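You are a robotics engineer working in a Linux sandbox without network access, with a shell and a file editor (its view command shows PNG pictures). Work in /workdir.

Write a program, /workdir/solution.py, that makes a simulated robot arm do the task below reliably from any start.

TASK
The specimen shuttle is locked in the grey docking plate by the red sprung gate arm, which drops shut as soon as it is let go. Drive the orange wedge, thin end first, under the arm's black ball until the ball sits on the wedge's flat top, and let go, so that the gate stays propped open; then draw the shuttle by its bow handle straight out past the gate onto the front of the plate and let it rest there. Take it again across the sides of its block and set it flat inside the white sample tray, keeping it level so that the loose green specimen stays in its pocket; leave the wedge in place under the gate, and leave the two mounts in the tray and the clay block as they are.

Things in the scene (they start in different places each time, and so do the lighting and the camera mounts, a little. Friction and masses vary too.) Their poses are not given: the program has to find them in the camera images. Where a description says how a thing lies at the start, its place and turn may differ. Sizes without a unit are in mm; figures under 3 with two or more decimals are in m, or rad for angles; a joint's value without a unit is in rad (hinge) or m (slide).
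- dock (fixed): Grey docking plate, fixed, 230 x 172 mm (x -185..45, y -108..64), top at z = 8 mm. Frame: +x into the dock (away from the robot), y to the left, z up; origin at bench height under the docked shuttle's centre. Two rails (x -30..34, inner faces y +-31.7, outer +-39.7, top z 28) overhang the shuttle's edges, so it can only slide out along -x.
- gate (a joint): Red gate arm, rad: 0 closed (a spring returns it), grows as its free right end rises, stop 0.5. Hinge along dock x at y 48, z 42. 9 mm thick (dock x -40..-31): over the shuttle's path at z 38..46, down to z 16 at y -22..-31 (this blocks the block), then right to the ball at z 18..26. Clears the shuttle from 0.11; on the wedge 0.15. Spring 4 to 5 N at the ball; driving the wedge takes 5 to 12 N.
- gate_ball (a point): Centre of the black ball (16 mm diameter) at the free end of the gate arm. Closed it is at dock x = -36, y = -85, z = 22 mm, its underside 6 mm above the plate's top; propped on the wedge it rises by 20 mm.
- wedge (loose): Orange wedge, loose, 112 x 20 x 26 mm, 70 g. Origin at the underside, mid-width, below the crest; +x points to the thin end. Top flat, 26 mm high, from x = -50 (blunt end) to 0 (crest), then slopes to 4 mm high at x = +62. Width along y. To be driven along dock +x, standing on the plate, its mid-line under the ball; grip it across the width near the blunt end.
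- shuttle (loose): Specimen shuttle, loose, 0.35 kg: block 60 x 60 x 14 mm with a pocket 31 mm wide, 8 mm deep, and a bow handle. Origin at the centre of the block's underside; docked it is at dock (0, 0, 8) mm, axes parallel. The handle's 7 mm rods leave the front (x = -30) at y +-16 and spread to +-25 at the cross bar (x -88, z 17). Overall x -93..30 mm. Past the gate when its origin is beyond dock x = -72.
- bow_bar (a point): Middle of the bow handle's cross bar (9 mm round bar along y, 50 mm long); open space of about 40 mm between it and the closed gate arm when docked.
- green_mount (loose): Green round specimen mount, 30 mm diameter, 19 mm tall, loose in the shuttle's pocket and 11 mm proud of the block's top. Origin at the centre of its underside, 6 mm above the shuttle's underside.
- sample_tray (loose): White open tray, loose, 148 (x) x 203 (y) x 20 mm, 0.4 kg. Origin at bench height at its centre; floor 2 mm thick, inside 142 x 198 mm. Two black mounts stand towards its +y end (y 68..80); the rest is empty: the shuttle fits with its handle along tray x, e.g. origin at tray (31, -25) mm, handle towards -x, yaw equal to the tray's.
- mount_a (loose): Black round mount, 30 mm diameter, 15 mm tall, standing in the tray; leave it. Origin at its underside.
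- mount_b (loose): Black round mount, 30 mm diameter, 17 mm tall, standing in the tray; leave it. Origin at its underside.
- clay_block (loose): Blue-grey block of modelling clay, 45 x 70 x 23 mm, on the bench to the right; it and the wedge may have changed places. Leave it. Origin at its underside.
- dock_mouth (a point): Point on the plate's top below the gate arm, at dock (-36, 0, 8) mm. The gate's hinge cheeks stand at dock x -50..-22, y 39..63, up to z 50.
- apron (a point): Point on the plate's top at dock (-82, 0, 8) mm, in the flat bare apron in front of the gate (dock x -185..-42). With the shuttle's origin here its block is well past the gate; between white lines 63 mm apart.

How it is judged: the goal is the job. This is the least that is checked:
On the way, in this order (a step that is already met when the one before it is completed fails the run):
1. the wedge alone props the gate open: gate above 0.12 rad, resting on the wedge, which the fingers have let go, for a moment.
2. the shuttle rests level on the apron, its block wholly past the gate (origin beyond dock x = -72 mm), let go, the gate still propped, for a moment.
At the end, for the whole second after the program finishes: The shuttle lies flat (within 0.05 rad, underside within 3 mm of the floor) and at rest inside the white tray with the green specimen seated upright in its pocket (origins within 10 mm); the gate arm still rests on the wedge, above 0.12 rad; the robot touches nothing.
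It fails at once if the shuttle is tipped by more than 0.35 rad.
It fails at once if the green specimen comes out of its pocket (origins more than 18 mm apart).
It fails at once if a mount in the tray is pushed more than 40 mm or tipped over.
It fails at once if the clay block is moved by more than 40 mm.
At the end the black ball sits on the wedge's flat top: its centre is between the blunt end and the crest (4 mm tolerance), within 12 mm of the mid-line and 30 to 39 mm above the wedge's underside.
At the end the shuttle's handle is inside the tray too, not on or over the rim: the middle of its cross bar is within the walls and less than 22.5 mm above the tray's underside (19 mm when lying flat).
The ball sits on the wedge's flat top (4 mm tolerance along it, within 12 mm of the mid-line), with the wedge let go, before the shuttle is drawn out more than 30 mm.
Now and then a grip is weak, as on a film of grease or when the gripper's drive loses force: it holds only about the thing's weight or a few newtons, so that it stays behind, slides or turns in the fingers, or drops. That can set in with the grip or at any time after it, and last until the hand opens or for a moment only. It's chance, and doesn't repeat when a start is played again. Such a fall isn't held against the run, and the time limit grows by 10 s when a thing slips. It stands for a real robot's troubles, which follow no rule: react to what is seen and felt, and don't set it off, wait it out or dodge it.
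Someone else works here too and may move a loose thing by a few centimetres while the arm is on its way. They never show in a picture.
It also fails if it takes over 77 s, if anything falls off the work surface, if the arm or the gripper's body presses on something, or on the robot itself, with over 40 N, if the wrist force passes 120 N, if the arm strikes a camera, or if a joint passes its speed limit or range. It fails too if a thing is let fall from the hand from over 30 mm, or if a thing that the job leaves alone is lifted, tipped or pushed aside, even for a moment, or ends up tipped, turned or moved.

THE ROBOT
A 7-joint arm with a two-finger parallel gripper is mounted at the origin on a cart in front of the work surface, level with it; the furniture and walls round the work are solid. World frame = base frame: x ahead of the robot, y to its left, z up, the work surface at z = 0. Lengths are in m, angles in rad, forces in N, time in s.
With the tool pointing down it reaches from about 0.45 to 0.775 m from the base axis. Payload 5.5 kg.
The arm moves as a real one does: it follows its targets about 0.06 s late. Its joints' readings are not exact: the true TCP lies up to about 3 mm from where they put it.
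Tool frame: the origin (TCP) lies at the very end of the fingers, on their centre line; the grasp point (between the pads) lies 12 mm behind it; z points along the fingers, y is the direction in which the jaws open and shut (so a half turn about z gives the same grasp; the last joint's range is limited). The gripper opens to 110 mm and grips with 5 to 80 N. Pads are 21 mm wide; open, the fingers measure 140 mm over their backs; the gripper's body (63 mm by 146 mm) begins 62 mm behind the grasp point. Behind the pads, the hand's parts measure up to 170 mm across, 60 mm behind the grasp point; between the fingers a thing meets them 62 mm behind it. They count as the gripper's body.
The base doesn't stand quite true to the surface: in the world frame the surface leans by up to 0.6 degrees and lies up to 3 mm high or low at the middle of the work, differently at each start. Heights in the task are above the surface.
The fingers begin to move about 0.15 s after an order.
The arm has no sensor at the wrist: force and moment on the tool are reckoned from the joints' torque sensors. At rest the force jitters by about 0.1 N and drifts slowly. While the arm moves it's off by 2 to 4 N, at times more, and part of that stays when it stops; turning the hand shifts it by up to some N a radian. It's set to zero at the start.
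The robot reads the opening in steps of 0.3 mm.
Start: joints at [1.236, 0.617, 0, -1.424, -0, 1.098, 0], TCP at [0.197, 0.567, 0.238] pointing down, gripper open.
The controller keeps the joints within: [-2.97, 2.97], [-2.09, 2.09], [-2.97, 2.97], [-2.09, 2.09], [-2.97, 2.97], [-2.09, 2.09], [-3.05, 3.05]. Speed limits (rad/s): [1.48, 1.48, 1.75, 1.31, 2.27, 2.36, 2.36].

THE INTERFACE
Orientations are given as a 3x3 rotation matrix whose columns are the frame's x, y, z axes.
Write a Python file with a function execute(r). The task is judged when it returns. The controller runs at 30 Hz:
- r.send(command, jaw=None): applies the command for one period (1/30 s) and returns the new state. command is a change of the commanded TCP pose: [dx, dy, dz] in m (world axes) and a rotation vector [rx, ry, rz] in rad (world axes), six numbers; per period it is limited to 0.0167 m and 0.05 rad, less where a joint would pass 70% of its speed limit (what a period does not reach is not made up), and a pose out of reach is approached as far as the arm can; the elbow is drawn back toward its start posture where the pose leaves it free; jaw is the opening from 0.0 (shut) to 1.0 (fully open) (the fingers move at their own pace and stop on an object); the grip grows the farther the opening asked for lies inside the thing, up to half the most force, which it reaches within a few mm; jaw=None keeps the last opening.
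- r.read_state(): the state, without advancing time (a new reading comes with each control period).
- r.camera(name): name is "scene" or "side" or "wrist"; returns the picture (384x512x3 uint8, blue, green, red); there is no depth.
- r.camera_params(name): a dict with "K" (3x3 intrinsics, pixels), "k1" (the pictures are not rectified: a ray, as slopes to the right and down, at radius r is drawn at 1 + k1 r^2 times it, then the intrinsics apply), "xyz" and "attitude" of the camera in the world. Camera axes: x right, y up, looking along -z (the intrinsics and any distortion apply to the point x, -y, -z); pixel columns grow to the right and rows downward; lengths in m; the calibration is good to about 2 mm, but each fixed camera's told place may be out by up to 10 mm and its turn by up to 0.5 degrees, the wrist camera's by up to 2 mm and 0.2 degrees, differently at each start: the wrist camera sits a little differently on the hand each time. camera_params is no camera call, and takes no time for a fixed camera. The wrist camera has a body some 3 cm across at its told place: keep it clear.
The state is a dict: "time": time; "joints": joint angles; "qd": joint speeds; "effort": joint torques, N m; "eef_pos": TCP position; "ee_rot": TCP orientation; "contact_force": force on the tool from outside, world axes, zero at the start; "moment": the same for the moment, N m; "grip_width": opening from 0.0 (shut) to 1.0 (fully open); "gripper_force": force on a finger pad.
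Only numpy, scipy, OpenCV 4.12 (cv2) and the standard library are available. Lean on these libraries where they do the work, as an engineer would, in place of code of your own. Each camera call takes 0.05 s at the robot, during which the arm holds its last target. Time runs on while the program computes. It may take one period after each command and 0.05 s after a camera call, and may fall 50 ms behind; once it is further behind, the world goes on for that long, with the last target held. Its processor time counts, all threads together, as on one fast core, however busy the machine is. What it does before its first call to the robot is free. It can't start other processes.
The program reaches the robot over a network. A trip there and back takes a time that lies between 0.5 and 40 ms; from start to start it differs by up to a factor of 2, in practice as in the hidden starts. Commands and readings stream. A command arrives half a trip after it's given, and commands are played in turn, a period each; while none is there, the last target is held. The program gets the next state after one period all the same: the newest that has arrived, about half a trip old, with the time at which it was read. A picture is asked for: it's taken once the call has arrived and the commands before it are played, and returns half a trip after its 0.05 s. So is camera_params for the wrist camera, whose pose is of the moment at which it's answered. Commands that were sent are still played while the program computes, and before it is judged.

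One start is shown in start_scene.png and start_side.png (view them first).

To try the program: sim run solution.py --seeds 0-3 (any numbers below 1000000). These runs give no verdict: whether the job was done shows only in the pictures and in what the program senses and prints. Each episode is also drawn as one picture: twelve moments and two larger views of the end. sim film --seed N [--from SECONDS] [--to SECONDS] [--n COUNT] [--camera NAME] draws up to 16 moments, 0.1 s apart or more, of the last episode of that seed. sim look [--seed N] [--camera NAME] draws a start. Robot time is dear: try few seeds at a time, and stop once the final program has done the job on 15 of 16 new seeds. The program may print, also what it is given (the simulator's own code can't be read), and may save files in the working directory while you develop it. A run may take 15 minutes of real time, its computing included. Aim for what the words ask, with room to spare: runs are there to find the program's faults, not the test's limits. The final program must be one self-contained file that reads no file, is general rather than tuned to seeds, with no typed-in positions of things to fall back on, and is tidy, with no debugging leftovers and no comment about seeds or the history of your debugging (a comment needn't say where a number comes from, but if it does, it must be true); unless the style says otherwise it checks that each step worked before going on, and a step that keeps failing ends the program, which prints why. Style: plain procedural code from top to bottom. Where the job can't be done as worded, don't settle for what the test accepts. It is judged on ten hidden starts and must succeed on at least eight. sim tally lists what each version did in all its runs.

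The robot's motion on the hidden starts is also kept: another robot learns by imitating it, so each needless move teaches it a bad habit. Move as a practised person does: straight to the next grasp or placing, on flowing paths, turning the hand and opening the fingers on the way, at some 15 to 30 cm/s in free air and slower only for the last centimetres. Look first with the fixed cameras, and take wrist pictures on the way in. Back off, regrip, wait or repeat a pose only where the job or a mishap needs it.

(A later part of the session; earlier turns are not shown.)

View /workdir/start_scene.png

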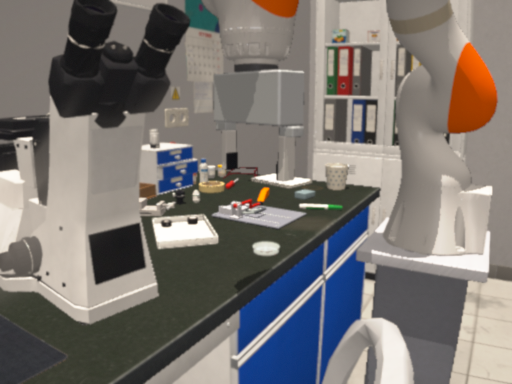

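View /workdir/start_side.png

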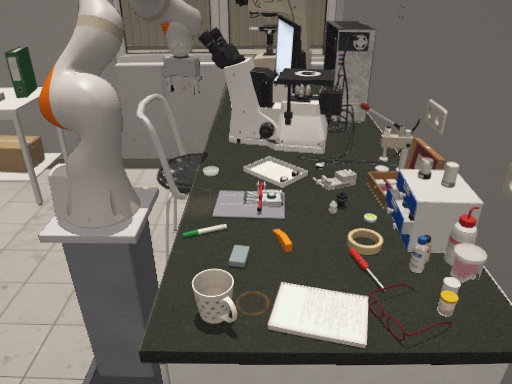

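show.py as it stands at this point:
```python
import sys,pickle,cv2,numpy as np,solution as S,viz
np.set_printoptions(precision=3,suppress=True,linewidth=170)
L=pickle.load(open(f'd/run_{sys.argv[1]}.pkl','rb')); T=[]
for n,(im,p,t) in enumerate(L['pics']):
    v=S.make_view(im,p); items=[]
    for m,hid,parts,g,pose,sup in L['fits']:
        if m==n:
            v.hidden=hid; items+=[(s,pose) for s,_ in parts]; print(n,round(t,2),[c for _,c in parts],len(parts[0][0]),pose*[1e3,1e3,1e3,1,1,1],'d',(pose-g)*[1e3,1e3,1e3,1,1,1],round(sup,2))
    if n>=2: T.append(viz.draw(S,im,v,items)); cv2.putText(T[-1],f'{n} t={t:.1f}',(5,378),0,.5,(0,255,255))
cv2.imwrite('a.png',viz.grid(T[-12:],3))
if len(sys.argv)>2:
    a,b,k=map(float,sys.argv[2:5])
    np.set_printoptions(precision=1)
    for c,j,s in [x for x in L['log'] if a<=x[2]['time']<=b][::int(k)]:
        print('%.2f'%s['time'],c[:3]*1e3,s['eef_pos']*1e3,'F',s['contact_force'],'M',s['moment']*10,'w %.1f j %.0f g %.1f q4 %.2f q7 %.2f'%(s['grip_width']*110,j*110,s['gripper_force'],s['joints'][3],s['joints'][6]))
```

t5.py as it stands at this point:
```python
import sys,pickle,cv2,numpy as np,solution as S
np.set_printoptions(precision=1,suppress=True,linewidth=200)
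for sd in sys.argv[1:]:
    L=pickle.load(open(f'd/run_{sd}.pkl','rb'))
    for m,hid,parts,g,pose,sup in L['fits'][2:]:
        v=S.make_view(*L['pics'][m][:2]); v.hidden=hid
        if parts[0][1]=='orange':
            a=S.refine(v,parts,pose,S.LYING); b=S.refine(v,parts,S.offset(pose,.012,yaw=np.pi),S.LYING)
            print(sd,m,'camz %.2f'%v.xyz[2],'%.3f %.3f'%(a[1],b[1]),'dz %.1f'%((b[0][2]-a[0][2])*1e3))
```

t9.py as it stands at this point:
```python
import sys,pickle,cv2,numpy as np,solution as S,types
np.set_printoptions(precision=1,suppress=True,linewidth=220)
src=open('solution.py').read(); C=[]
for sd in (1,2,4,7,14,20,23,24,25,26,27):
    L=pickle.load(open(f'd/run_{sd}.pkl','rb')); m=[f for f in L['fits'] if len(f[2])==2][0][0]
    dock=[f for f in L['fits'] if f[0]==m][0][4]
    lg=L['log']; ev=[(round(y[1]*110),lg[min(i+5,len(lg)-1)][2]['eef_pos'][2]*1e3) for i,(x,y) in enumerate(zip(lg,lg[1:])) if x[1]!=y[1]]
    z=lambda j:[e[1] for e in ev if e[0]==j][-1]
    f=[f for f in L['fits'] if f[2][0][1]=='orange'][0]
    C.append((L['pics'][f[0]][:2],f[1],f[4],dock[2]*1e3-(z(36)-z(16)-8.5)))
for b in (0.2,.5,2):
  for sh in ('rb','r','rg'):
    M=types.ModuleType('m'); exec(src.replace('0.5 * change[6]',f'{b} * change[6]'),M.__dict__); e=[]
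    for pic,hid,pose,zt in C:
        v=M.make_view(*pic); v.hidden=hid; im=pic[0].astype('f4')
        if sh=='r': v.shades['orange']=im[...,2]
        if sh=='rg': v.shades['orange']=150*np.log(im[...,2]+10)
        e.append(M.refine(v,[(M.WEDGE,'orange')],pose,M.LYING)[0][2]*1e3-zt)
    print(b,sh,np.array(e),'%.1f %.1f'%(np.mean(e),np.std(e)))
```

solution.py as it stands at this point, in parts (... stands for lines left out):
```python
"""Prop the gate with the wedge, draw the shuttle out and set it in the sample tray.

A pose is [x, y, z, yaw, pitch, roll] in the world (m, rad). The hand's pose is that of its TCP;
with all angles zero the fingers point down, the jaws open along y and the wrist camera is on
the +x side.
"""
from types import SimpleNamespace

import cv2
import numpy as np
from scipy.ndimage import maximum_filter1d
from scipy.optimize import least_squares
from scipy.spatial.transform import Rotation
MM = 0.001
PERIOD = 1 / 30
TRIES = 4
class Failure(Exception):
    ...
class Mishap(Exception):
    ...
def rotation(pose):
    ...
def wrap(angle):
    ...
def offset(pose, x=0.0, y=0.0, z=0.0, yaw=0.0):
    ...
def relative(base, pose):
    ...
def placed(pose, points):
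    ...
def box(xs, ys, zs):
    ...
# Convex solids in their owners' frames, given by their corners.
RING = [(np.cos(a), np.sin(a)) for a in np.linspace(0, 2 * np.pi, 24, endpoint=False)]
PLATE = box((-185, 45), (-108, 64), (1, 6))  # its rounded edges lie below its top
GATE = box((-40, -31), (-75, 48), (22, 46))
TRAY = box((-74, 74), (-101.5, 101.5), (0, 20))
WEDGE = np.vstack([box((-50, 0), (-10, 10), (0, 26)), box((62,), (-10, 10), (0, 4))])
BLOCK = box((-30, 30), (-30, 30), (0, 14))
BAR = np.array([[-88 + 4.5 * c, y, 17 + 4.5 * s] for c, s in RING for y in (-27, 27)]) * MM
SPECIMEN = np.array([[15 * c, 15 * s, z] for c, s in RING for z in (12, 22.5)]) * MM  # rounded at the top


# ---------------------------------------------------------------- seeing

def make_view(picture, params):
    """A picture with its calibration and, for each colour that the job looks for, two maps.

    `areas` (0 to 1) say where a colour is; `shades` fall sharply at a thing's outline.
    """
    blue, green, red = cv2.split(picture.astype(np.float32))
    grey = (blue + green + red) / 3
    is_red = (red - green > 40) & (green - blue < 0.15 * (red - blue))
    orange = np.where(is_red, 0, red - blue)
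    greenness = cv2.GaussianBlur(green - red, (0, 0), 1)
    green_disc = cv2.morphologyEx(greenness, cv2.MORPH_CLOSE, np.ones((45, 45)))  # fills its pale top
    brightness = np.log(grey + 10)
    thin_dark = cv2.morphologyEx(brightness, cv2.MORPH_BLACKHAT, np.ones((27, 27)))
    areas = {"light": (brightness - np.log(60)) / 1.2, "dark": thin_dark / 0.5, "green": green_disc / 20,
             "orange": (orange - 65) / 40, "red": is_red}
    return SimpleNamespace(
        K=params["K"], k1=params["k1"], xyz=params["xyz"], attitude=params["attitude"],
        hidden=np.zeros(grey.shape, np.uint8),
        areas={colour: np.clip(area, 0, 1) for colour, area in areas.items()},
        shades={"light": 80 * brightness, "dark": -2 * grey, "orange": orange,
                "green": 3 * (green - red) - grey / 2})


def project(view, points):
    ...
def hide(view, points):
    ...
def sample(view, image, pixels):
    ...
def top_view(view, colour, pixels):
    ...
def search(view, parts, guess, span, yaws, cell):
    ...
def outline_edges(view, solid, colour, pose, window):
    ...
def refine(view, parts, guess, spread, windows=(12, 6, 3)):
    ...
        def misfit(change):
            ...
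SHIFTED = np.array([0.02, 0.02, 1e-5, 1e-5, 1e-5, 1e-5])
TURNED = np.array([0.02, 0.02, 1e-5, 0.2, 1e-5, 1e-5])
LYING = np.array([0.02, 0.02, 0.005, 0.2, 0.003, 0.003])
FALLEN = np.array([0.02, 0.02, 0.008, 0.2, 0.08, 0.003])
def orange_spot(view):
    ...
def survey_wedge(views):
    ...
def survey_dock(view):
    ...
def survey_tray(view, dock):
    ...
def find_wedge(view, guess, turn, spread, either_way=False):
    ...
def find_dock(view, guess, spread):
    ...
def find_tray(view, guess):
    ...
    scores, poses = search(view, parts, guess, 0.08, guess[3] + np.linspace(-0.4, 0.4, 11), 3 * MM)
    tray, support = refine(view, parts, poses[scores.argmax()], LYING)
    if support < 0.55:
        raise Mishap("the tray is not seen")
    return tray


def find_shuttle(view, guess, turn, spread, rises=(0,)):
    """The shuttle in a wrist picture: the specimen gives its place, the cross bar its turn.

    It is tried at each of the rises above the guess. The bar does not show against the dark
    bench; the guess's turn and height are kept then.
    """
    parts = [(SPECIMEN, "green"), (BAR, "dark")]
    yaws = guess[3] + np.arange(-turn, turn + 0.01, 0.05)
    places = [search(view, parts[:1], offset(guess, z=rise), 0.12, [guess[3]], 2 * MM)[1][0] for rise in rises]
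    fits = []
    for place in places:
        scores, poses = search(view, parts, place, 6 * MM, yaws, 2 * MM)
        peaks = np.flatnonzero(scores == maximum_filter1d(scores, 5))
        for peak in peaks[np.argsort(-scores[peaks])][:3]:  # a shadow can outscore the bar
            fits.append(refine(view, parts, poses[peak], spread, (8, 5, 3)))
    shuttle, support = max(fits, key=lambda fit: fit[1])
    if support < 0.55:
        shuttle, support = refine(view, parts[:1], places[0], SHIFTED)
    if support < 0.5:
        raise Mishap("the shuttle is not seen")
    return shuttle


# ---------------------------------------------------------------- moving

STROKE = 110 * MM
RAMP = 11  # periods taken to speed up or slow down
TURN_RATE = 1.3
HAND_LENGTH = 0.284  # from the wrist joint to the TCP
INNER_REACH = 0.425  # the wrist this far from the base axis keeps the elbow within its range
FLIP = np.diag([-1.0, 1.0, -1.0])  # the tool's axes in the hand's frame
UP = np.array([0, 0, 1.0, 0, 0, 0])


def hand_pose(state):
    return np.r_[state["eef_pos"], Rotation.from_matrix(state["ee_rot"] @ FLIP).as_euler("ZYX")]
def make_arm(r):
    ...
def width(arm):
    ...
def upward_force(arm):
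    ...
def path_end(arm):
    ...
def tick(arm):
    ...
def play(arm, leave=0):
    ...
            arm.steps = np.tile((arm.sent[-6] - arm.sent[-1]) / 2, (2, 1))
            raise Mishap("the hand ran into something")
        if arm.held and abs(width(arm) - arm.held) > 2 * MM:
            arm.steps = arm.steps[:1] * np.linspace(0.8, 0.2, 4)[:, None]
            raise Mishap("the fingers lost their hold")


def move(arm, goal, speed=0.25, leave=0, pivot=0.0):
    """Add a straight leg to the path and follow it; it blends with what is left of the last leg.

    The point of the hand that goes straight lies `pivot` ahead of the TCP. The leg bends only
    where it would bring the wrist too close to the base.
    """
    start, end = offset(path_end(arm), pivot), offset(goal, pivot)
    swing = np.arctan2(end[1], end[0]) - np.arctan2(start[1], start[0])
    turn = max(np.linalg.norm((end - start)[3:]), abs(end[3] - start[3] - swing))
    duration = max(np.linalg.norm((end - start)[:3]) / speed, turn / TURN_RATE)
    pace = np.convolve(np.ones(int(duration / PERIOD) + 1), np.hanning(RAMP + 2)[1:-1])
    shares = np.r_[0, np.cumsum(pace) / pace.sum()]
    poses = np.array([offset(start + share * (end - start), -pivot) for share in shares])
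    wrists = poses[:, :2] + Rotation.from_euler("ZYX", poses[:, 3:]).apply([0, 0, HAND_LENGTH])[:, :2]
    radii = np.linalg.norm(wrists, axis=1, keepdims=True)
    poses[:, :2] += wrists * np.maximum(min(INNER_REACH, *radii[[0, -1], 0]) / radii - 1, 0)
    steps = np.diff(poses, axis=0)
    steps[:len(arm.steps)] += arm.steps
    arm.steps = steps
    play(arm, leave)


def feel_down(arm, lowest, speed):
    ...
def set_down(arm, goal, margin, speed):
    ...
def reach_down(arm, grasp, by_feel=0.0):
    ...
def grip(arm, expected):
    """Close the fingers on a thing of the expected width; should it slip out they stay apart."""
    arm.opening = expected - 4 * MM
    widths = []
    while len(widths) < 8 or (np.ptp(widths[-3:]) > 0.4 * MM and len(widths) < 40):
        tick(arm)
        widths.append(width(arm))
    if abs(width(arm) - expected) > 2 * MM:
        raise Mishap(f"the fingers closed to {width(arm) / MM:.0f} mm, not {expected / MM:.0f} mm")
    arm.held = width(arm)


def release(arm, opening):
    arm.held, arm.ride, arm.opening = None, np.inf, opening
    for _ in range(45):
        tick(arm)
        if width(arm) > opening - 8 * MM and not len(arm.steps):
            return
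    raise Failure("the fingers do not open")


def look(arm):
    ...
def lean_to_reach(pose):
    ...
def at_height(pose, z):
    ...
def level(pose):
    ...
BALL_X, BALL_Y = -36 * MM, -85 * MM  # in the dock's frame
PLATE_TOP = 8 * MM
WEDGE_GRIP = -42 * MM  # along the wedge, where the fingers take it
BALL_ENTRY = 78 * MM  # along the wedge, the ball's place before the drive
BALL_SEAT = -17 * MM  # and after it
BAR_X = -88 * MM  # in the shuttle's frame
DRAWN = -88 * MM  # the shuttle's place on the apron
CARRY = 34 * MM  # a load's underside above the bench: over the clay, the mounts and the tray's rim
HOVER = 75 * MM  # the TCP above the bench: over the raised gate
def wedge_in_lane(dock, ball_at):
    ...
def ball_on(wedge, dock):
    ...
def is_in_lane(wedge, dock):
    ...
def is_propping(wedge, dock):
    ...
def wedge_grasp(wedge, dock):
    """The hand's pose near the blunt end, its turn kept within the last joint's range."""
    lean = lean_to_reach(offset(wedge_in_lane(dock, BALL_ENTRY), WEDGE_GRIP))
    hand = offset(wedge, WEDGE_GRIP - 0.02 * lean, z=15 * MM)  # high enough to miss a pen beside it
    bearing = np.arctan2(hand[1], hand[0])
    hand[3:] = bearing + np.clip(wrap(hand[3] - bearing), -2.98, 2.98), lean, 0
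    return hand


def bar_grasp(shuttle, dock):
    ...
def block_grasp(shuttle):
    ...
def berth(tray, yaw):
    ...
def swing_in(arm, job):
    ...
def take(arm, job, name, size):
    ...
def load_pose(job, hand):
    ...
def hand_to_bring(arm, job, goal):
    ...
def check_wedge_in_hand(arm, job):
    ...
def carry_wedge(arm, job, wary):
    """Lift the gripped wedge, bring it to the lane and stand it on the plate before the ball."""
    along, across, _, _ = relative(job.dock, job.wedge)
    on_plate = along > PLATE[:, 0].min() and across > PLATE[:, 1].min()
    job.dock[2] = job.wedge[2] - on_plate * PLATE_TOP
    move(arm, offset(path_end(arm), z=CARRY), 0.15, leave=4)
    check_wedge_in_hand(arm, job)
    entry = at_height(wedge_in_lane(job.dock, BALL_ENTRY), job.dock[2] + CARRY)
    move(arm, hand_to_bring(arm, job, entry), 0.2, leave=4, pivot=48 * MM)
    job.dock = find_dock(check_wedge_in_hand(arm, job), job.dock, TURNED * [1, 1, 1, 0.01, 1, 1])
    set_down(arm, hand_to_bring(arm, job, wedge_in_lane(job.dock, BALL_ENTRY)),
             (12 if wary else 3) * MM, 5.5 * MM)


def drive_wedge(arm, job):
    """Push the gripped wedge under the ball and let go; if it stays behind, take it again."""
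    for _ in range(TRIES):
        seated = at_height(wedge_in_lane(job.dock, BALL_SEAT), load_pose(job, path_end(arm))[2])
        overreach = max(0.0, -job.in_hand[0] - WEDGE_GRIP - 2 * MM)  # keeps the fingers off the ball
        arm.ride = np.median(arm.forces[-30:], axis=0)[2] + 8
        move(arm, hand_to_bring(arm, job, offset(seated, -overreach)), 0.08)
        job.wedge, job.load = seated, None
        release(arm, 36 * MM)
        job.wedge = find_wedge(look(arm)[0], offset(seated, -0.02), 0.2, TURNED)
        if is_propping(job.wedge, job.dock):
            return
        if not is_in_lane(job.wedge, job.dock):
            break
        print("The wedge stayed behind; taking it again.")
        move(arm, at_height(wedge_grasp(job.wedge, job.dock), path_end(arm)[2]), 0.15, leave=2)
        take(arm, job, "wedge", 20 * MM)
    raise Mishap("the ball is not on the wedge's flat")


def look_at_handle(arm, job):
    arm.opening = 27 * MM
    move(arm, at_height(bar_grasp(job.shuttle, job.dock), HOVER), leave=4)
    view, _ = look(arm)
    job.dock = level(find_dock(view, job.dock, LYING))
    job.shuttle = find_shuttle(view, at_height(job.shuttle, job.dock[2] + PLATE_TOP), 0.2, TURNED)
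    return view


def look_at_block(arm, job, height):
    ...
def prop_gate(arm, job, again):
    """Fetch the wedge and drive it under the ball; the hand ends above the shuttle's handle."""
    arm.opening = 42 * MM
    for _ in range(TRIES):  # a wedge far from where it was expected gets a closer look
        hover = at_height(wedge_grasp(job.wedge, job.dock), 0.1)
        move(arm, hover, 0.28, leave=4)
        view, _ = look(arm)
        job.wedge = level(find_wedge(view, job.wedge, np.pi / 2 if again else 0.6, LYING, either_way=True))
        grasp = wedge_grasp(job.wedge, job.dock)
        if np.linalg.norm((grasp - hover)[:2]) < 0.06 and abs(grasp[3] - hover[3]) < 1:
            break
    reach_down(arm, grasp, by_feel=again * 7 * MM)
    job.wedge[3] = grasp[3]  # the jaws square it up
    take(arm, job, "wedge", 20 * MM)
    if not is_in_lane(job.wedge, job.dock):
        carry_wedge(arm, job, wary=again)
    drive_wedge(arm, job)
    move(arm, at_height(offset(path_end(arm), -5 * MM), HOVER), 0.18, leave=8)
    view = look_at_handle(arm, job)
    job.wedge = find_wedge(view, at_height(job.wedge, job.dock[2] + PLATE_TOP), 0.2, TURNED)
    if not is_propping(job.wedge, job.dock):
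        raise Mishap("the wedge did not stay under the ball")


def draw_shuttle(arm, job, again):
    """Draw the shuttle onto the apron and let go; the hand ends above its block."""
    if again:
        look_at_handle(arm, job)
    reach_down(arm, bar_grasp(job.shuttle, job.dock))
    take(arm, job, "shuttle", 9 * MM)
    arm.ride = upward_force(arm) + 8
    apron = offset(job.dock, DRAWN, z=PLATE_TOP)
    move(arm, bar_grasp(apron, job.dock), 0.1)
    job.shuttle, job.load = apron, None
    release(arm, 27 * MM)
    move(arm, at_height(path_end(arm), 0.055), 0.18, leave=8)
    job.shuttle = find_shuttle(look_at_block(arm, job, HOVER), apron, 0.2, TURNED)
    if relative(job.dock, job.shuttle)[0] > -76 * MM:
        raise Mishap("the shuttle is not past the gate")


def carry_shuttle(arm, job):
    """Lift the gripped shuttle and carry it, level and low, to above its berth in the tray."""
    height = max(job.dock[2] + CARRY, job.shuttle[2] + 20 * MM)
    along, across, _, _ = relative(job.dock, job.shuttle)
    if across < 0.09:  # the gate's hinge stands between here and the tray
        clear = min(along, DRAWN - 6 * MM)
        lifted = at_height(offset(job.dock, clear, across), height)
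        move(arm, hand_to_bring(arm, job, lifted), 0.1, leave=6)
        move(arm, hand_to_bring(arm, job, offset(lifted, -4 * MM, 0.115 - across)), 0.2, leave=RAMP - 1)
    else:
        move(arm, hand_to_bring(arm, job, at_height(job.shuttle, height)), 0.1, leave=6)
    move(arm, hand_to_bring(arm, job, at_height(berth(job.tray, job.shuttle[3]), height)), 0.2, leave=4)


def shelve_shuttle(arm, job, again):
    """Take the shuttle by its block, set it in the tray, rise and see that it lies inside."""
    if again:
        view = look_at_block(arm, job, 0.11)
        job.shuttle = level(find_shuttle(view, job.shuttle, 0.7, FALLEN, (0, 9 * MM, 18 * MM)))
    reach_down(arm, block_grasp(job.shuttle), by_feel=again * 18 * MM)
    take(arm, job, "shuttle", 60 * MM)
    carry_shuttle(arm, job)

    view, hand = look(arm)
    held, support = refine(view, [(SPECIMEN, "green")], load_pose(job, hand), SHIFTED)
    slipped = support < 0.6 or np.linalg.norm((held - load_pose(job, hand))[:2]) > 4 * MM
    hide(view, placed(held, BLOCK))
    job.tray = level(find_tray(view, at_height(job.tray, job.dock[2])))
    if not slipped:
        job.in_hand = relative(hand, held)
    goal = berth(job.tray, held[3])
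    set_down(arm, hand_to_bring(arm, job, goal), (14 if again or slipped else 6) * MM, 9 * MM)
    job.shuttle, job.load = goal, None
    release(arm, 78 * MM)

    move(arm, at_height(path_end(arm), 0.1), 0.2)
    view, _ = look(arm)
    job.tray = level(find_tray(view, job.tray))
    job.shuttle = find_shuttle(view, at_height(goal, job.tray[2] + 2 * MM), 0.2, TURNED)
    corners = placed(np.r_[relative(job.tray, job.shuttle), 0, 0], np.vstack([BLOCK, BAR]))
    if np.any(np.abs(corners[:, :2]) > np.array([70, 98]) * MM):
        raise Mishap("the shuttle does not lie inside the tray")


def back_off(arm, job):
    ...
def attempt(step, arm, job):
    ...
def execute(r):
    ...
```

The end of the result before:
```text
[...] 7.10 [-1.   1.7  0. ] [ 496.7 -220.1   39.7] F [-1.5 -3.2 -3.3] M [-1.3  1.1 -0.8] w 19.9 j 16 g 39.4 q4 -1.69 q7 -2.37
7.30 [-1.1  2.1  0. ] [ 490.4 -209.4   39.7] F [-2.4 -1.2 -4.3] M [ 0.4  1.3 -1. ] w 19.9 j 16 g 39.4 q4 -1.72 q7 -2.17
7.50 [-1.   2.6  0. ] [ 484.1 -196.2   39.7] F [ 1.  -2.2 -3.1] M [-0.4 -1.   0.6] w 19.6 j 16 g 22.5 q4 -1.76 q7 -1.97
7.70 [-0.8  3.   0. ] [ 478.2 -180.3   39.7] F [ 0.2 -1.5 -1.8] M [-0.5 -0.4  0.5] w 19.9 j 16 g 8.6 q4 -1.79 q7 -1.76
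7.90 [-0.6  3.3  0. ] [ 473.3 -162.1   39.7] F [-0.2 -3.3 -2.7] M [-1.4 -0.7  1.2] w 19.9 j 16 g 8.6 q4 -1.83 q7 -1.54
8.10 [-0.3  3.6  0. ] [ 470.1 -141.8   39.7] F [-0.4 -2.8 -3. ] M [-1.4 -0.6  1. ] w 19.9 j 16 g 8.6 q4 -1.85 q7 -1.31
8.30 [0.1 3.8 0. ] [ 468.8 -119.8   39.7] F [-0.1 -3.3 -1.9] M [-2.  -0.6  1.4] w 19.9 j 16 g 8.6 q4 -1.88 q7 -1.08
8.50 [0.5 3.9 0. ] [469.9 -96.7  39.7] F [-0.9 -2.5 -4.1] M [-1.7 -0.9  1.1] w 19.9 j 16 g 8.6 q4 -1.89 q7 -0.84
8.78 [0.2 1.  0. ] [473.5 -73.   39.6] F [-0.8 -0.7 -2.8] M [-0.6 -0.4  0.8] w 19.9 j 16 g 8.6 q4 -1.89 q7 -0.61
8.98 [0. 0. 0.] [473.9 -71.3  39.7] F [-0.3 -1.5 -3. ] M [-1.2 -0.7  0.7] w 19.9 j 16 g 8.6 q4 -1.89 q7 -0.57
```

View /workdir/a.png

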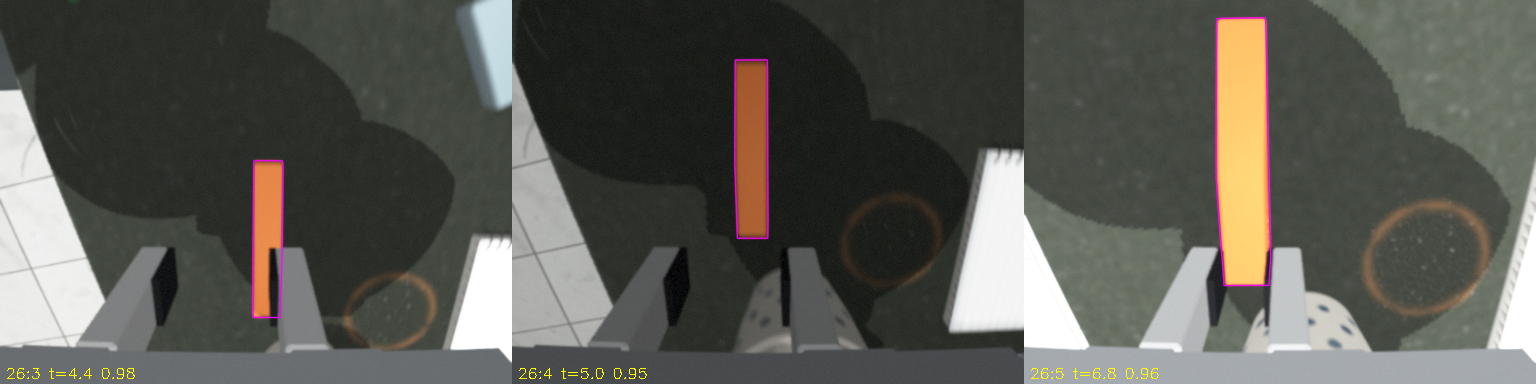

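```bash
cd /workdir; python3 show.py 11 13.8 16.2 6 | grep " F "| cut -c1-125; python3 show.py 26 4.2 7 3 | grep " F "| cut -c1-125; cat > t10.py <<'E'
import sys,pickle,cv2,numpy as np,solution as S,viz
np.set_printoptions(precision=3,suppress=True,linewidth=220)
L=pickle.load(open('d/run_26.pkl','rb')); T=[]
for m,hid,parts,g,pose,sup in L['fits'][3:6]:
    v=S.make_view(*L['pics'][m][:2]); print(m,pose,v.xyz)
    im=viz.draw(S,L['pics'][m][0],v,[(S.WEDGE,pose)],4); c=S.project(v,pose[None,:3])[0]*4
    T.append(im[:1400,int(c[0])-180:int(c[0])+180])
    v.hidden=hid; print(S.refine(v,parts,pose,S.FALLEN))
cv2.imwrite('a.png',np.hstack(T))
E
python3 t10.py
```

View /workdir/a.png

```text
13.81 [ 0.  -0.  -3.6] [ 524.4 -196.    45.8] F [-3.9  2.1  1. ] M [-0.5 -0.1 -1.6] w 42.1 j 42 g 0.0 q4 -1.64 q7 -0.17
14.01 [ 0.   0.  -2.1] [ 524.4 -196.1   24.5] F [-2.2  2.2  0.3] M [-0.6 -0.1 -1.4] w 42.1 j 42 g 0.0 q4 -1.63 q7 -0.18
14.21 [0. 0. 0.] [ 524.3 -196.    15.1] F [-1.5  1.8  2.3] M [-0.6  1.4 -1.1] w 42.1 j 16 g 0.0 q4 -1.63 q7 -0.18
14.41 [0. 0. 0.] [ 524.4 -196.1   15. ] F [-1.9  2.4  3.4] M [-1.3  1.6 -1.6] w 19.6 j 16 g 31.5 q4 -1.63 q7 -0.19
14.61 [ 0.7 -0.1  0. ] [ 524.5 -196.1   15. ] F [-2.3  2.8  3.1] M [-1.2  1.7 -1.8] w 19.6 j 16 g 40.0 q4 -1.63 q7 -0.19
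14.81 [ 2.6 -0.3  0. ] [ 531.4 -196.8   15. ] F [-3.2  2.2  3.7] M [-0.8  2.4 -1.3] w 19.9 j 16 g 8.9 q4 -1.60 q7 -0.19
15.01 [ 2.6 -0.3  0. ] [ 546.7 -198.3   15. ] F [-3.8  1.2  1.2] M [-0.4  1.7 -1. ] w 19.9 j 16 g 8.9 q4 -1.55 q7 -0.19
15.21 [ 2.6 -0.3  0. ] [ 562.4 -199.8   15. ] F [-3.4  2.   1.4] M [-0.9  2.  -1.4] w 19.9 j 16 g 8.9 q4 -1.50 q7 -0.19
15.41 [ 2.6 -0.3  0. ] [ 578.1 -201.4   15. ] F [-3.5  1.6  1.9] M [-1.3  2.4 -1.4] w 19.9 j 16 g 8.9 q4 -1.45 q7 -0.19
15.61 [ 2.6 -0.3  0. ] [ 593.7 -202.9   15. ] F [-1.6  1.5  1.3] M [-2.1  2.3 -1.3] w 19.9 j 16 g 8.9 q4 -1.39 q7 -0.19
15.81 [ 1.9 -0.2  0. ] [ 609.2 -204.5   15. ] F [-2.1 -0.5  1.9] M [-2.8  2.5 -0.8] w 19.9 j 16 g 8.9 q4 -1.33 q7 -0.19
16.01 [ 0. -0.  0.] [ 618.  -205.3   15. ] F [-2.7  0.1  1.1] M [-2.8  1.8 -1.2] w 19.9 j 16 g 8.9 q4 -1.30 q7 -0.19
4.21 [-2.2 -8.3 -1.7] [ 411.4 -268.3  110. ] F [ 0.3  2.  -1.2] M [-1.  -0.7 -2. ] w 42.1 j 42 g 0.0 q4 -1.85 q7 -2.02
4.31 [-1.3 -5.1 -1. ] [ 404.8 -293.5  104.9] F [ 0.6 -0.6 -1.3] M [-2.3 -0.8 -3.1] w 42.1 j 42 g 0.0 q4 -1.83 q7 -2.07
4.49 [-0.3 -1.7 -0.2] [ 399.1 -314.5  100.7] F [ 1.3  4.8 -0.3] M [ 1.3 -1.  -3.6] w 42.1 j 42 g 0.0 q4 -1.80 q7 -2.10
4.59 [ 0.4 -3.6  0. ] [ 398.6 -318.6  100.1] F [1.5 1.8 0.6] M [ 2.6 -0.1 -4.7] w 42.1 j 42 g 0.0 q4 -1.80 q7 -2.11
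4.69 [ 0.9 -7.5  0. ] [ 399.5 -327.5  100. ] F [-0.4  7.3 -1.1] M [ 2.  -0.3 -2.5] w 42.1 j 42 g 0.0 q4 -1.78 q7 -2.12
4.79 [ 0.9 -7.5  0. ] [ 402.1 -347.2  100. ] F [-1.1  2.9 -2.9] M [-3.9 -1.   0.9] w 42.1 j 42 g 0.0 q4 -1.73 q7 -2.14
4.89 [ 0.4 -3.6  0. ] [ 404.8 -370.3  100. ] F [-0.7  0.6 -2. ] M [-3.9 -0.8 -0.1] w 42.1 j 42 g 0.0 q4 -1.67 q7 -2.16
5.08 [ 0.1 -0.5 -0.7] [ 406.4 -384.9   99.9] F [ 1.5  2.3 -1.5] M [-1.4 -1.4 -3.7] w 42.1 j 42 g 0.0 q4 -1.64 q7 -2.17
5.17 [ 0.  -0.1 -2.9] [ 406.9 -387.7   98.5] F [1.3 1.4 0.5] M [-1.5 -1.2 -3.4] w 42.1 j 42 g 0.0 q4 -1.63 q7 -2.17
5.28 [ 0.  -0.1 -4.7] [ 407.  -388.    91.5] F [0.7 1.4 0.4] M [-1.6 -1.1 -1.9] w 42.1 j 42 g 0.0 q4 -1.63 q7 -2.17
5.38 [ 0.  -0.1 -4.8] [ 407.1 -388.2   78.5] F [-0.1  1.4 -1. ] M [-2.  -0.7 -0.7] w 42.1 j 42 g 0.0 q4 -1.63 q7 -2.17
5.47 [ 0.  -0.  -4.1] [ 407.  -388.4   64. ] F [ 0.2  1.8 -0.6] M [ 0.5 -0.2 -1.3] w 42.1 j 42 g 0.0 q4 -1.63 q7 -2.17
5.58 [ 0.  -0.  -3.6] [ 407.  -388.5   51.1] F [-0.1  2.5  0.7] M [ 3.5  0.7 -1.5] w 42.1 j 42 g 0.0 q4 -1.63 q7 -2.17
5.67 [ 0.   0.  -3.3] [ 407.  -388.6   40. ] F [ 0.6  2.7 -0.4] M [ 1.  -0.5 -2.8] w 42.1 j 42 g 0.0 q4 -1.63 q7 -2.17
5.78 [ 0.  0. -2.] [ 407.1 -388.6   30. ] F [ 1.6  1.3 -0.4] M [ 1.5 -0.5 -3.6] w 42.1 j 42 g 0.0 q4 -1.62 q7 -2.17
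5.88 [ 0.   0.  -0.5] [ 407.  -388.5   22.8] F [ 0.1  0.7 -1.6] M [-0.4 -0.3 -0.7] w 42.1 j 42 g 0.0 q4 -1.62 q7 -2.17
5.97 [0. 0. 0.] [ 407.  -388.5   20.3] F [-0.1  0.9 -2. ] M [-2.2 -0.7 -0.2] w 42.1 j 16 g 0.0 q4 -1.62 q7 -2.17
6.08 [0. 0. 0.] [ 407.  -388.6   20.1] F [-0.3  1.  -1.2] M [-1.7 -0.6 -0.1] w 40.4 j 16 g 0.0 q4 -1.62 q7 -2.16
6.17 [0. 0. 0.] [ 407.1 -388.6   20.2] F [-0.3  1.1 -1.1] M [-1.6 -0.2 -0.2] w 20.2 j 16 g 0.1 q4 -1.62 q7 -2.16
6.28 [0. 0. 0.] [ 407.1 -388.6   20.2] F [-0.2  1.1 -1.3] M [-1.4 -0.5 -0.4] w 18.7 j 16 g 40.0 q4 -1.62 q7 -2.16
6.38 [0.  0.  0.7] [ 407.  -388.6   20.2] F [-0.1  1.2 -1.8] M [-1.2 -0.6 -0.4] w 18.7 j 16 g 40.0 q4 -1.62 q7 -2.16
6.47 [0.  0.  2.8] [ 407.  -388.5   21.6] F [ 0.2  0.7 -4.3] M [-4.1 -1.3 -0.9] w 18.7 j 16 g 40.0 q4 -1.62 q7 -2.16
6.58 [0.  0.  4.3] [ 406.9 -388.4   28.4] F [-0.6  1.5 -4.5] M [-3.6 -0.8  0.3] w 18.7 j 16 g 40.0 q4 -1.62 q7 -2.16
6.67 [0.  0.  2.8] [ 407.  -388.6   40.5] F [ 0.5  1.2 -1.5] M [-2.6 -1.  -1.7] w 18.7 j 16 g 40.0 q4 -1.63 q7 -2.15
6.86 [0.1 0.3 0.7] [ 407.2 -388.8   52.2] F [ 1.7  1.8 -3.4] M [-2.7 -1.7 -4.4] w 18.7 j 16 g 40.0 q4 -1.63 q7 -2.15
6.96 [0.7 2.6 0. ] [ 407.3 -387.8   53.9] F [ 1.2 -0.3 -1.5] M [-3.5 -1.1 -3.5] w 18.7 j 16 g 40.0 q4 -1.63 q7 -2.15
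3 [ 0.416 -0.347  0.003  1.349  0.     0.   ] [ 0.435 -0.233  0.24 ]
(array([ 0.416, -0.346,  0.004,  1.349, -0.003,  0.   ]), np.float64(0.9795164421709552))
4 [ 0.416 -0.348  0.005  1.351 -0.     0.001] [ 0.439 -0.303  0.238]
(array([ 0.416, -0.348,  0.005,  1.348, -0.041,  0.001]), np.float64(0.9565220127114706))
5 [ 0.416 -0.348  0.026  1.358 -0.001  0.001] [ 0.441 -0.316  0.185]
(array([ 0.416, -0.349,  0.027,  1.354, -0.033,  0.002]), np.float64(0.9699632902349005))
```

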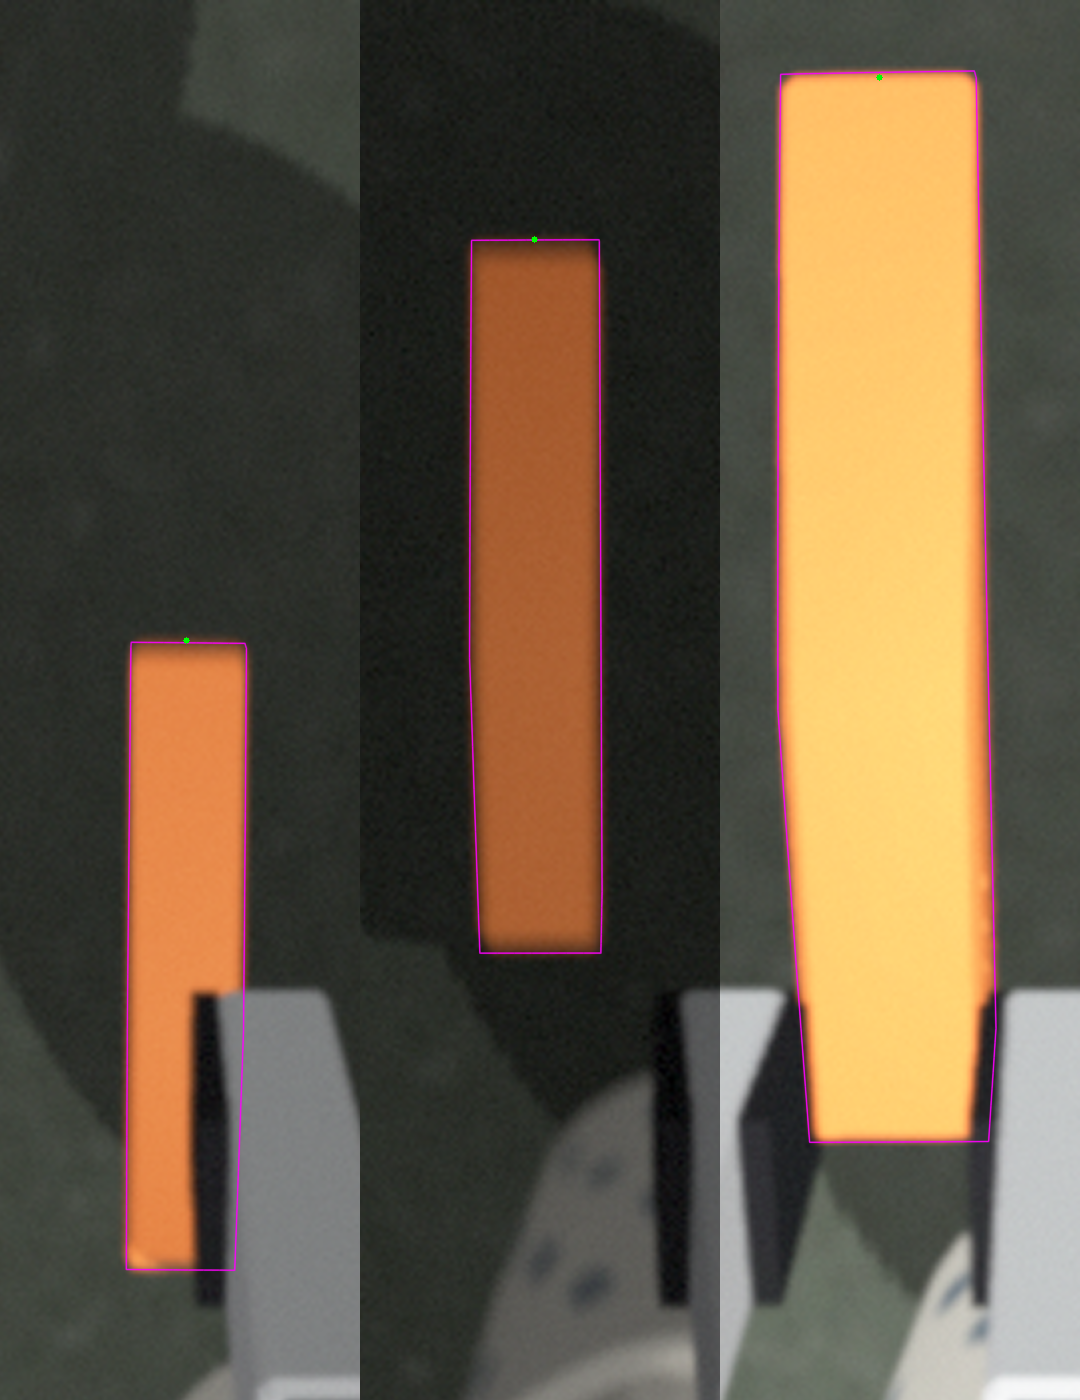

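```bash
cd /workdir; python3 - <<'E'
s=open('solution.py').read()
def rep(a,b):
    global s
    assert s.count(a)==1,(s.count(a),a); s=s.replace(a,b)
def between(a,b,new):
    global s
    i=s.index(a); j=s.index(b,i); s=s[:i]+new+s[j:]
rep('''        shades={"light": 80 * brightness, "dark": -2 * grey, "orange": orange,
''','''        shades={"light": 80 * brightness, "dark": -2 * grey,
                "orange": orange * (red + blue) / 200,  # squared, so that blur does not shift it
''')
rep("BAR = np.array([[-88 + 4.5 * c, y, 17 + 4.5 * s] for c, s in RING for y in (-27, 27)]) * MM",
"BAR = np.array([[-88 + radius * c, side * y, 17 + radius * s] for c, s in RING[::2]\n                for side in (-1, 1) for radius, y in ((4.5, 25), (3.7, 27.5), (1.6, 29.2))]) * MM")
between("def find_shuttle","# ------",'''def find_shuttle(view, guess, fallen=False):
    """The shuttle in a wrist picture: the specimen gives its place, the cross bar its turn.

    A fallen shuttle may be turned or propped up, or lie on the dark bench, where the block shows
    better than the bar. If neither shows, the guess's turn and height are kept.
    """
    specimen = (SPECIMEN, "green")
    partners = [(BAR, "dark"), (BLOCK, "light")] if fallen else [(BAR, "dark")]
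    yaws = guess[3] + (np.linspace(-0.7, 0.7, 29) if fallen else np.linspace(-0.2, 0.2, 9))
    places = [search(view, [specimen], offset(guess, z=rise * MM), 0.12, [guess[3]], 2 * MM)[1][0]
              for rise in ((0, 9, 18) if fallen else (0,))]
    fits = []
    for place, partner in product(places, partners):
        scores, poses = search(view, [specimen, partner], place, 6 * MM, yaws, 2 * MM)
        peaks = np.flatnonzero(scores == maximum_filter1d(scores, 5))
        for peak in peaks[np.argsort(-scores[peaks])][:2]:  # a shadow can outscore the bar
            fits.append(refine(view, [specimen, partner], poses[peak], FALLEN if fallen else TURNED, (8, 5, 3)))
    shuttle, support = max(fits, key=lambda fit: fit[1])
    if support < 0.6:
        shuttle, support = refine(view, [specimen], places[0], SHIFTED)
    if support < 0.5:
        raise Mishap("the shuttle is not seen")
    return level(shuttle)


''')
rep("from types import","from itertools import product\nfrom types import")
rep("job.dock[2] + PLATE_TOP), 0.2, TURNED)\n    return view","job.dock[2] + PLATE_TOP))\n    return view")
rep("apron, 0.2, TURNED)","apron)")
rep("job.tray[2] + 2 * MM), 0.2, TURNED)","job.tray[2] + 2 * MM))")
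between("def play(","def move(",'''def play(arm, leave=0, firm=False):
    """Follow the path until `leave` periods of it remain, watching for a drop or a collision.

    If the grip has to stay `firm` and does not, the path is cut short and False is returned.
    """
    while len(arm.steps) > leave:
        tick(arm)
        braking = arm.steps[:1] * np.linspace(0.75, 0.25, 3)[:, None] if len(arm.steps) else arm.steps
        jolt = np.linalg.norm(arm.forces[-1] - np.median(arm.forces[-30:], axis=0))
        if jolt > 35 or (arm.held and width(arm) > arm.held + 2 * MM):
            arm.steps = np.tile((arm.sent[-6] - arm.sent[-1]) / 2, (2, 1))
            raise Mishap("the hand ran into something")
        if arm.held and width(arm) < arm.held - 2 * MM:
            arm.steps = braking
            raise Mishap("the fingers lost their hold")
        if firm and arm.state["gripper_force"] < WEAK_GRIP:
            arm.steps = braking
            return False
    return True


''')
rep("leave=0, pivot=0.0):","leave=0, pivot=0.0, firm=False):")
rep('''    arm.steps = steps
    play(arm, leave)''','''    arm.steps = steps
    return play(arm, leave, firm)''')
rep("TURN_RATE = 1.3\n","TURN_RATE = 1.3\nWEAK_GRIP = 18  # N on a pad; a sound grip gives 40\n")
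rep("    if abs(width(arm) - expected) > 2 * MM:","    if not -2.5 * MM < width(arm) - expected < 1 * MM:")
rep('''def release(''','''def lift(arm, goal, speed, leave):
    """Raise the load; a grip that gives way as it takes the weight is renewed on the spot."""
    grasp, size = path_end(arm), arm.held
    for _ in range(TRIES):
        if move(arm, goal, speed, leave=RAMP - 1, firm=True):
            play(arm, leave)
            return
        print("The grip gave way; gripping again.")
        arm.held, arm.opening = None, size + 16 * MM
        move(arm, grasp, 0.06)
        grip(arm, size)
    raise Mishap("the grip keeps giving way")


def release(''')
rep("move(arm, offset(path_end(arm), z=CARRY), 0.15, leave=4)","lift(arm, offset(path_end(arm), z=CARRY), 0.15, leave=4)")
rep("move(arm, hand_to_bring(arm, job, lifted), 0.1, leave=6)","lift(arm, hand_to_bring(arm, job, lifted), 0.1, leave=6)")
rep("move(arm, hand_to_bring(arm, job, at_height(job.shuttle, height)), 0.1, leave=6)","lift(arm, hand_to_bring(arm, job, at_height(job.shuttle, height)), 0.1, leave=3)")
rep('''offset(seated, -overreach)), 0.08)
        job.wedge, job.load = seated, None
        release(arm, 36 * MM)
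        job.wedge = find_wedge(look(arm)[0], offset(seated, -0.02), 0.2, TURNED)''','''offset(seated, -overreach)), 0.08, firm=True)
        job.wedge, job.load = load_pose(job, path_end(arm)), None
        release(arm, 36 * MM)
        job.wedge = find_wedge(look(arm)[0], job.wedge, 0.2, TURNED)''')
rep("move(arm, hover, 0.28, leave=4)","move(arm, hover, 0.28, leave=2)")
rep("z=15 * MM)  # high","z=14.5 * MM)  # high")
rep("    margin" if 0 else '''        view = look_at_block(arm, job, 0.11)
        job.shuttle = level(find_shuttle(view, job.shuttle, 0.7, FALLEN, (0, 9 * MM, 18 * MM)))
''','''        job.shuttle = find_shuttle(look_at_block(arm, job, 0.11), job.shuttle, fallen=True)
        make_room(arm, job)
''')
rep('''def shelve_shuttle''','''def meets_tray(shuttle, tray, half_width):
    """Whether a strip across the block, where it is gripped, meets the tray's walls or mounts."""
    strip = box((-22, 2), np.linspace(-half_width, half_width, 60), (0,))
    x, y, _ = placed(np.r_[relative(tray, shuttle), 0, 0], strip).T / MM
    on_tray = (np.abs(x) < 76) & (np.abs(y) < 104)
    on_free_floor = (np.abs(x) < 69) & (y > -97) & (y < 53)
    return np.any(on_tray & ~on_free_floor)


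def make_room(arm, job):
    """Slide a fallen shuttle sideways by its handle if a finger has no room beside the block."""
    for shift in sorted(np.arange(-12, 13) * 5 * MM, key=abs):
        if not meets_tray(offset(job.shuttle, y=shift), job.tray, 59):
            break
    if shift == 0 or job.shuttle[2] > job.tray[2] + 8 * MM:  # there is room, or it stands raised
        return
    print("The shuttle lies against the tray's wall; sliding it clear.")
    arm.opening = 27 * MM
    grasp = bar_grasp(job.shuttle, job.dock)
    move(arm, at_height(grasp, 0.06), leave=4)
    reach_down(arm, grasp, by_feel=15 * MM)
    take(arm, job, "shuttle", 9 * MM)
    job.shuttle, job.load = offset(job.shuttle, y=shift), None
    move(arm, at_height(bar_grasp(job.shuttle, job.dock), path_end(arm)[2]), 0.06)
    release(arm, 27 * MM)
    move(arm, at_height(path_end(arm), 0.055), 0.18, leave=8)
    job.shuttle = find_shuttle(look_at_block(arm, job, 0.11), job.shuttle, fallen=True)


def shelve_shuttle''')
s=s.replace('''def meets_tray(shuttle, tray, half_width):
    """Whether a strip across the block, where it is gripped, meets the tray's walls or mounts."""
    strip = box((-22, 2), np.linspace(-half_width, half_width, 60), (0,))''','''def meets_tray(shuttle, tray):
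    """Whether the open fingers, or the block between them, would meet the tray's walls or mounts."""
    strip = box((-22, 2), range(-59, 60, 2), (0,))''').replace("job.tray, 59)","job.tray)")
between("    for shift in sorted(","    print(\"The shuttle lies against",'''    shifts = [shift for shift in np.arange(-12, 13) * 5 * MM
              if not meets_tray(offset(job.shuttle, y=shift), job.tray)]
    shift = min(shifts, key=abs, default=0)
    if shift == 0 or job.shuttle[2] > job.tray[2] + 8 * MM:  # no need, no use, or it stands raised
        return
''')
open('solution.py','w').write(s)
E
sed -i "s/for b in (0.2,.5,2)/for b in (.5,1)/; s/for sh in ('rb','r','rg')/for sh in ('rb',)/" t9.py; python3 t9.py; python3 t5.py 26 25 21 14| awk '{print $5,$6}' | paste - - - - - - - -
cat > t11.py <<'E'
import sys,pickle,cv2,numpy as np,solution as S,viz,time
np.set_printoptions(precision=2,suppress=True,linewidth=220);T=[]
for a in "25:9 25:11 25:13 26:10 23:9 24:9".split():
    sd,n=map(int,a.split(':')); L=pickle.load(open(f'd/run_{sd}.pkl','rb')); f=[f for f in L['fits'] if f[0]==n][0]
    v=S.make_view(*L['pics'][n][:2]); v.hidden=f[1]; t=time.time(); g=[f for f in L['fits'] if f[0]==n][-1][3]
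    p=S.find_shuttle(v,g,True); print(a,p*[1e3,1e3,1e3,1,1,1],time.time()-t,S.meets_tray(p,L['fits'][1][4]))
    T.append(viz.draw(S,L['pics'][n][0],v,[(S.BLOCK,p),(S.BAR,p),(S.SPECIMEN,p)]))
cv2.imwrite('a.png',viz.grid(T,3))
E
python3 t11.py
```

View /workdir/a.png

```text
0.5 rb [ 2.5  0.1 -2.7  0.6  1.8  0.2  1.9 -0.8  2.3  1.6 -1.1] 0.6 1.5
1 rb [ 2.5  0.1 -1.3  0.7  1.8  0.1  1.9 -0.9  2.3  1.8 -1.1] 0.7 1.3
0.963 0.890	0.929 0.674	0.939 0.535	0.935 0.543	0.898 0.454	0.914 0.584	0.945 0.680	0.884 0.499
0.809 0.498	0.768 0.500	0.910 0.704	0.930 0.586	0.914 0.586	0.817 0.687	0.787 0.634	0.898 0.607
0.798 0.552	0.926 0.663	0.798 0.556	0.910 0.583	0.968 0.561	0.912 0.584	0.919 0.593	
25:9 [515.78 129.27   7.11  -0.22   0.     0.  ] 0.3241589069366455 True
25:11 [543.77 185.54   2.62  -0.42   0.     0.  ] 0.312009334564209 True
25:13 [541.36 186.4    3.1   -0.42   0.     0.  ] 0.3106091022491455 True
26:10 [602.85 181.91   2.41   0.07   0.     0.  ] 0.34035205841064453 True
23:9 [532.32 161.27   8.31  -0.11   0.     0.  ] 0.2995727062225342 False
24:9 [502.52 -31.93  17.47   0.01   0.     0.  ] 0.33395838737487793 False
```

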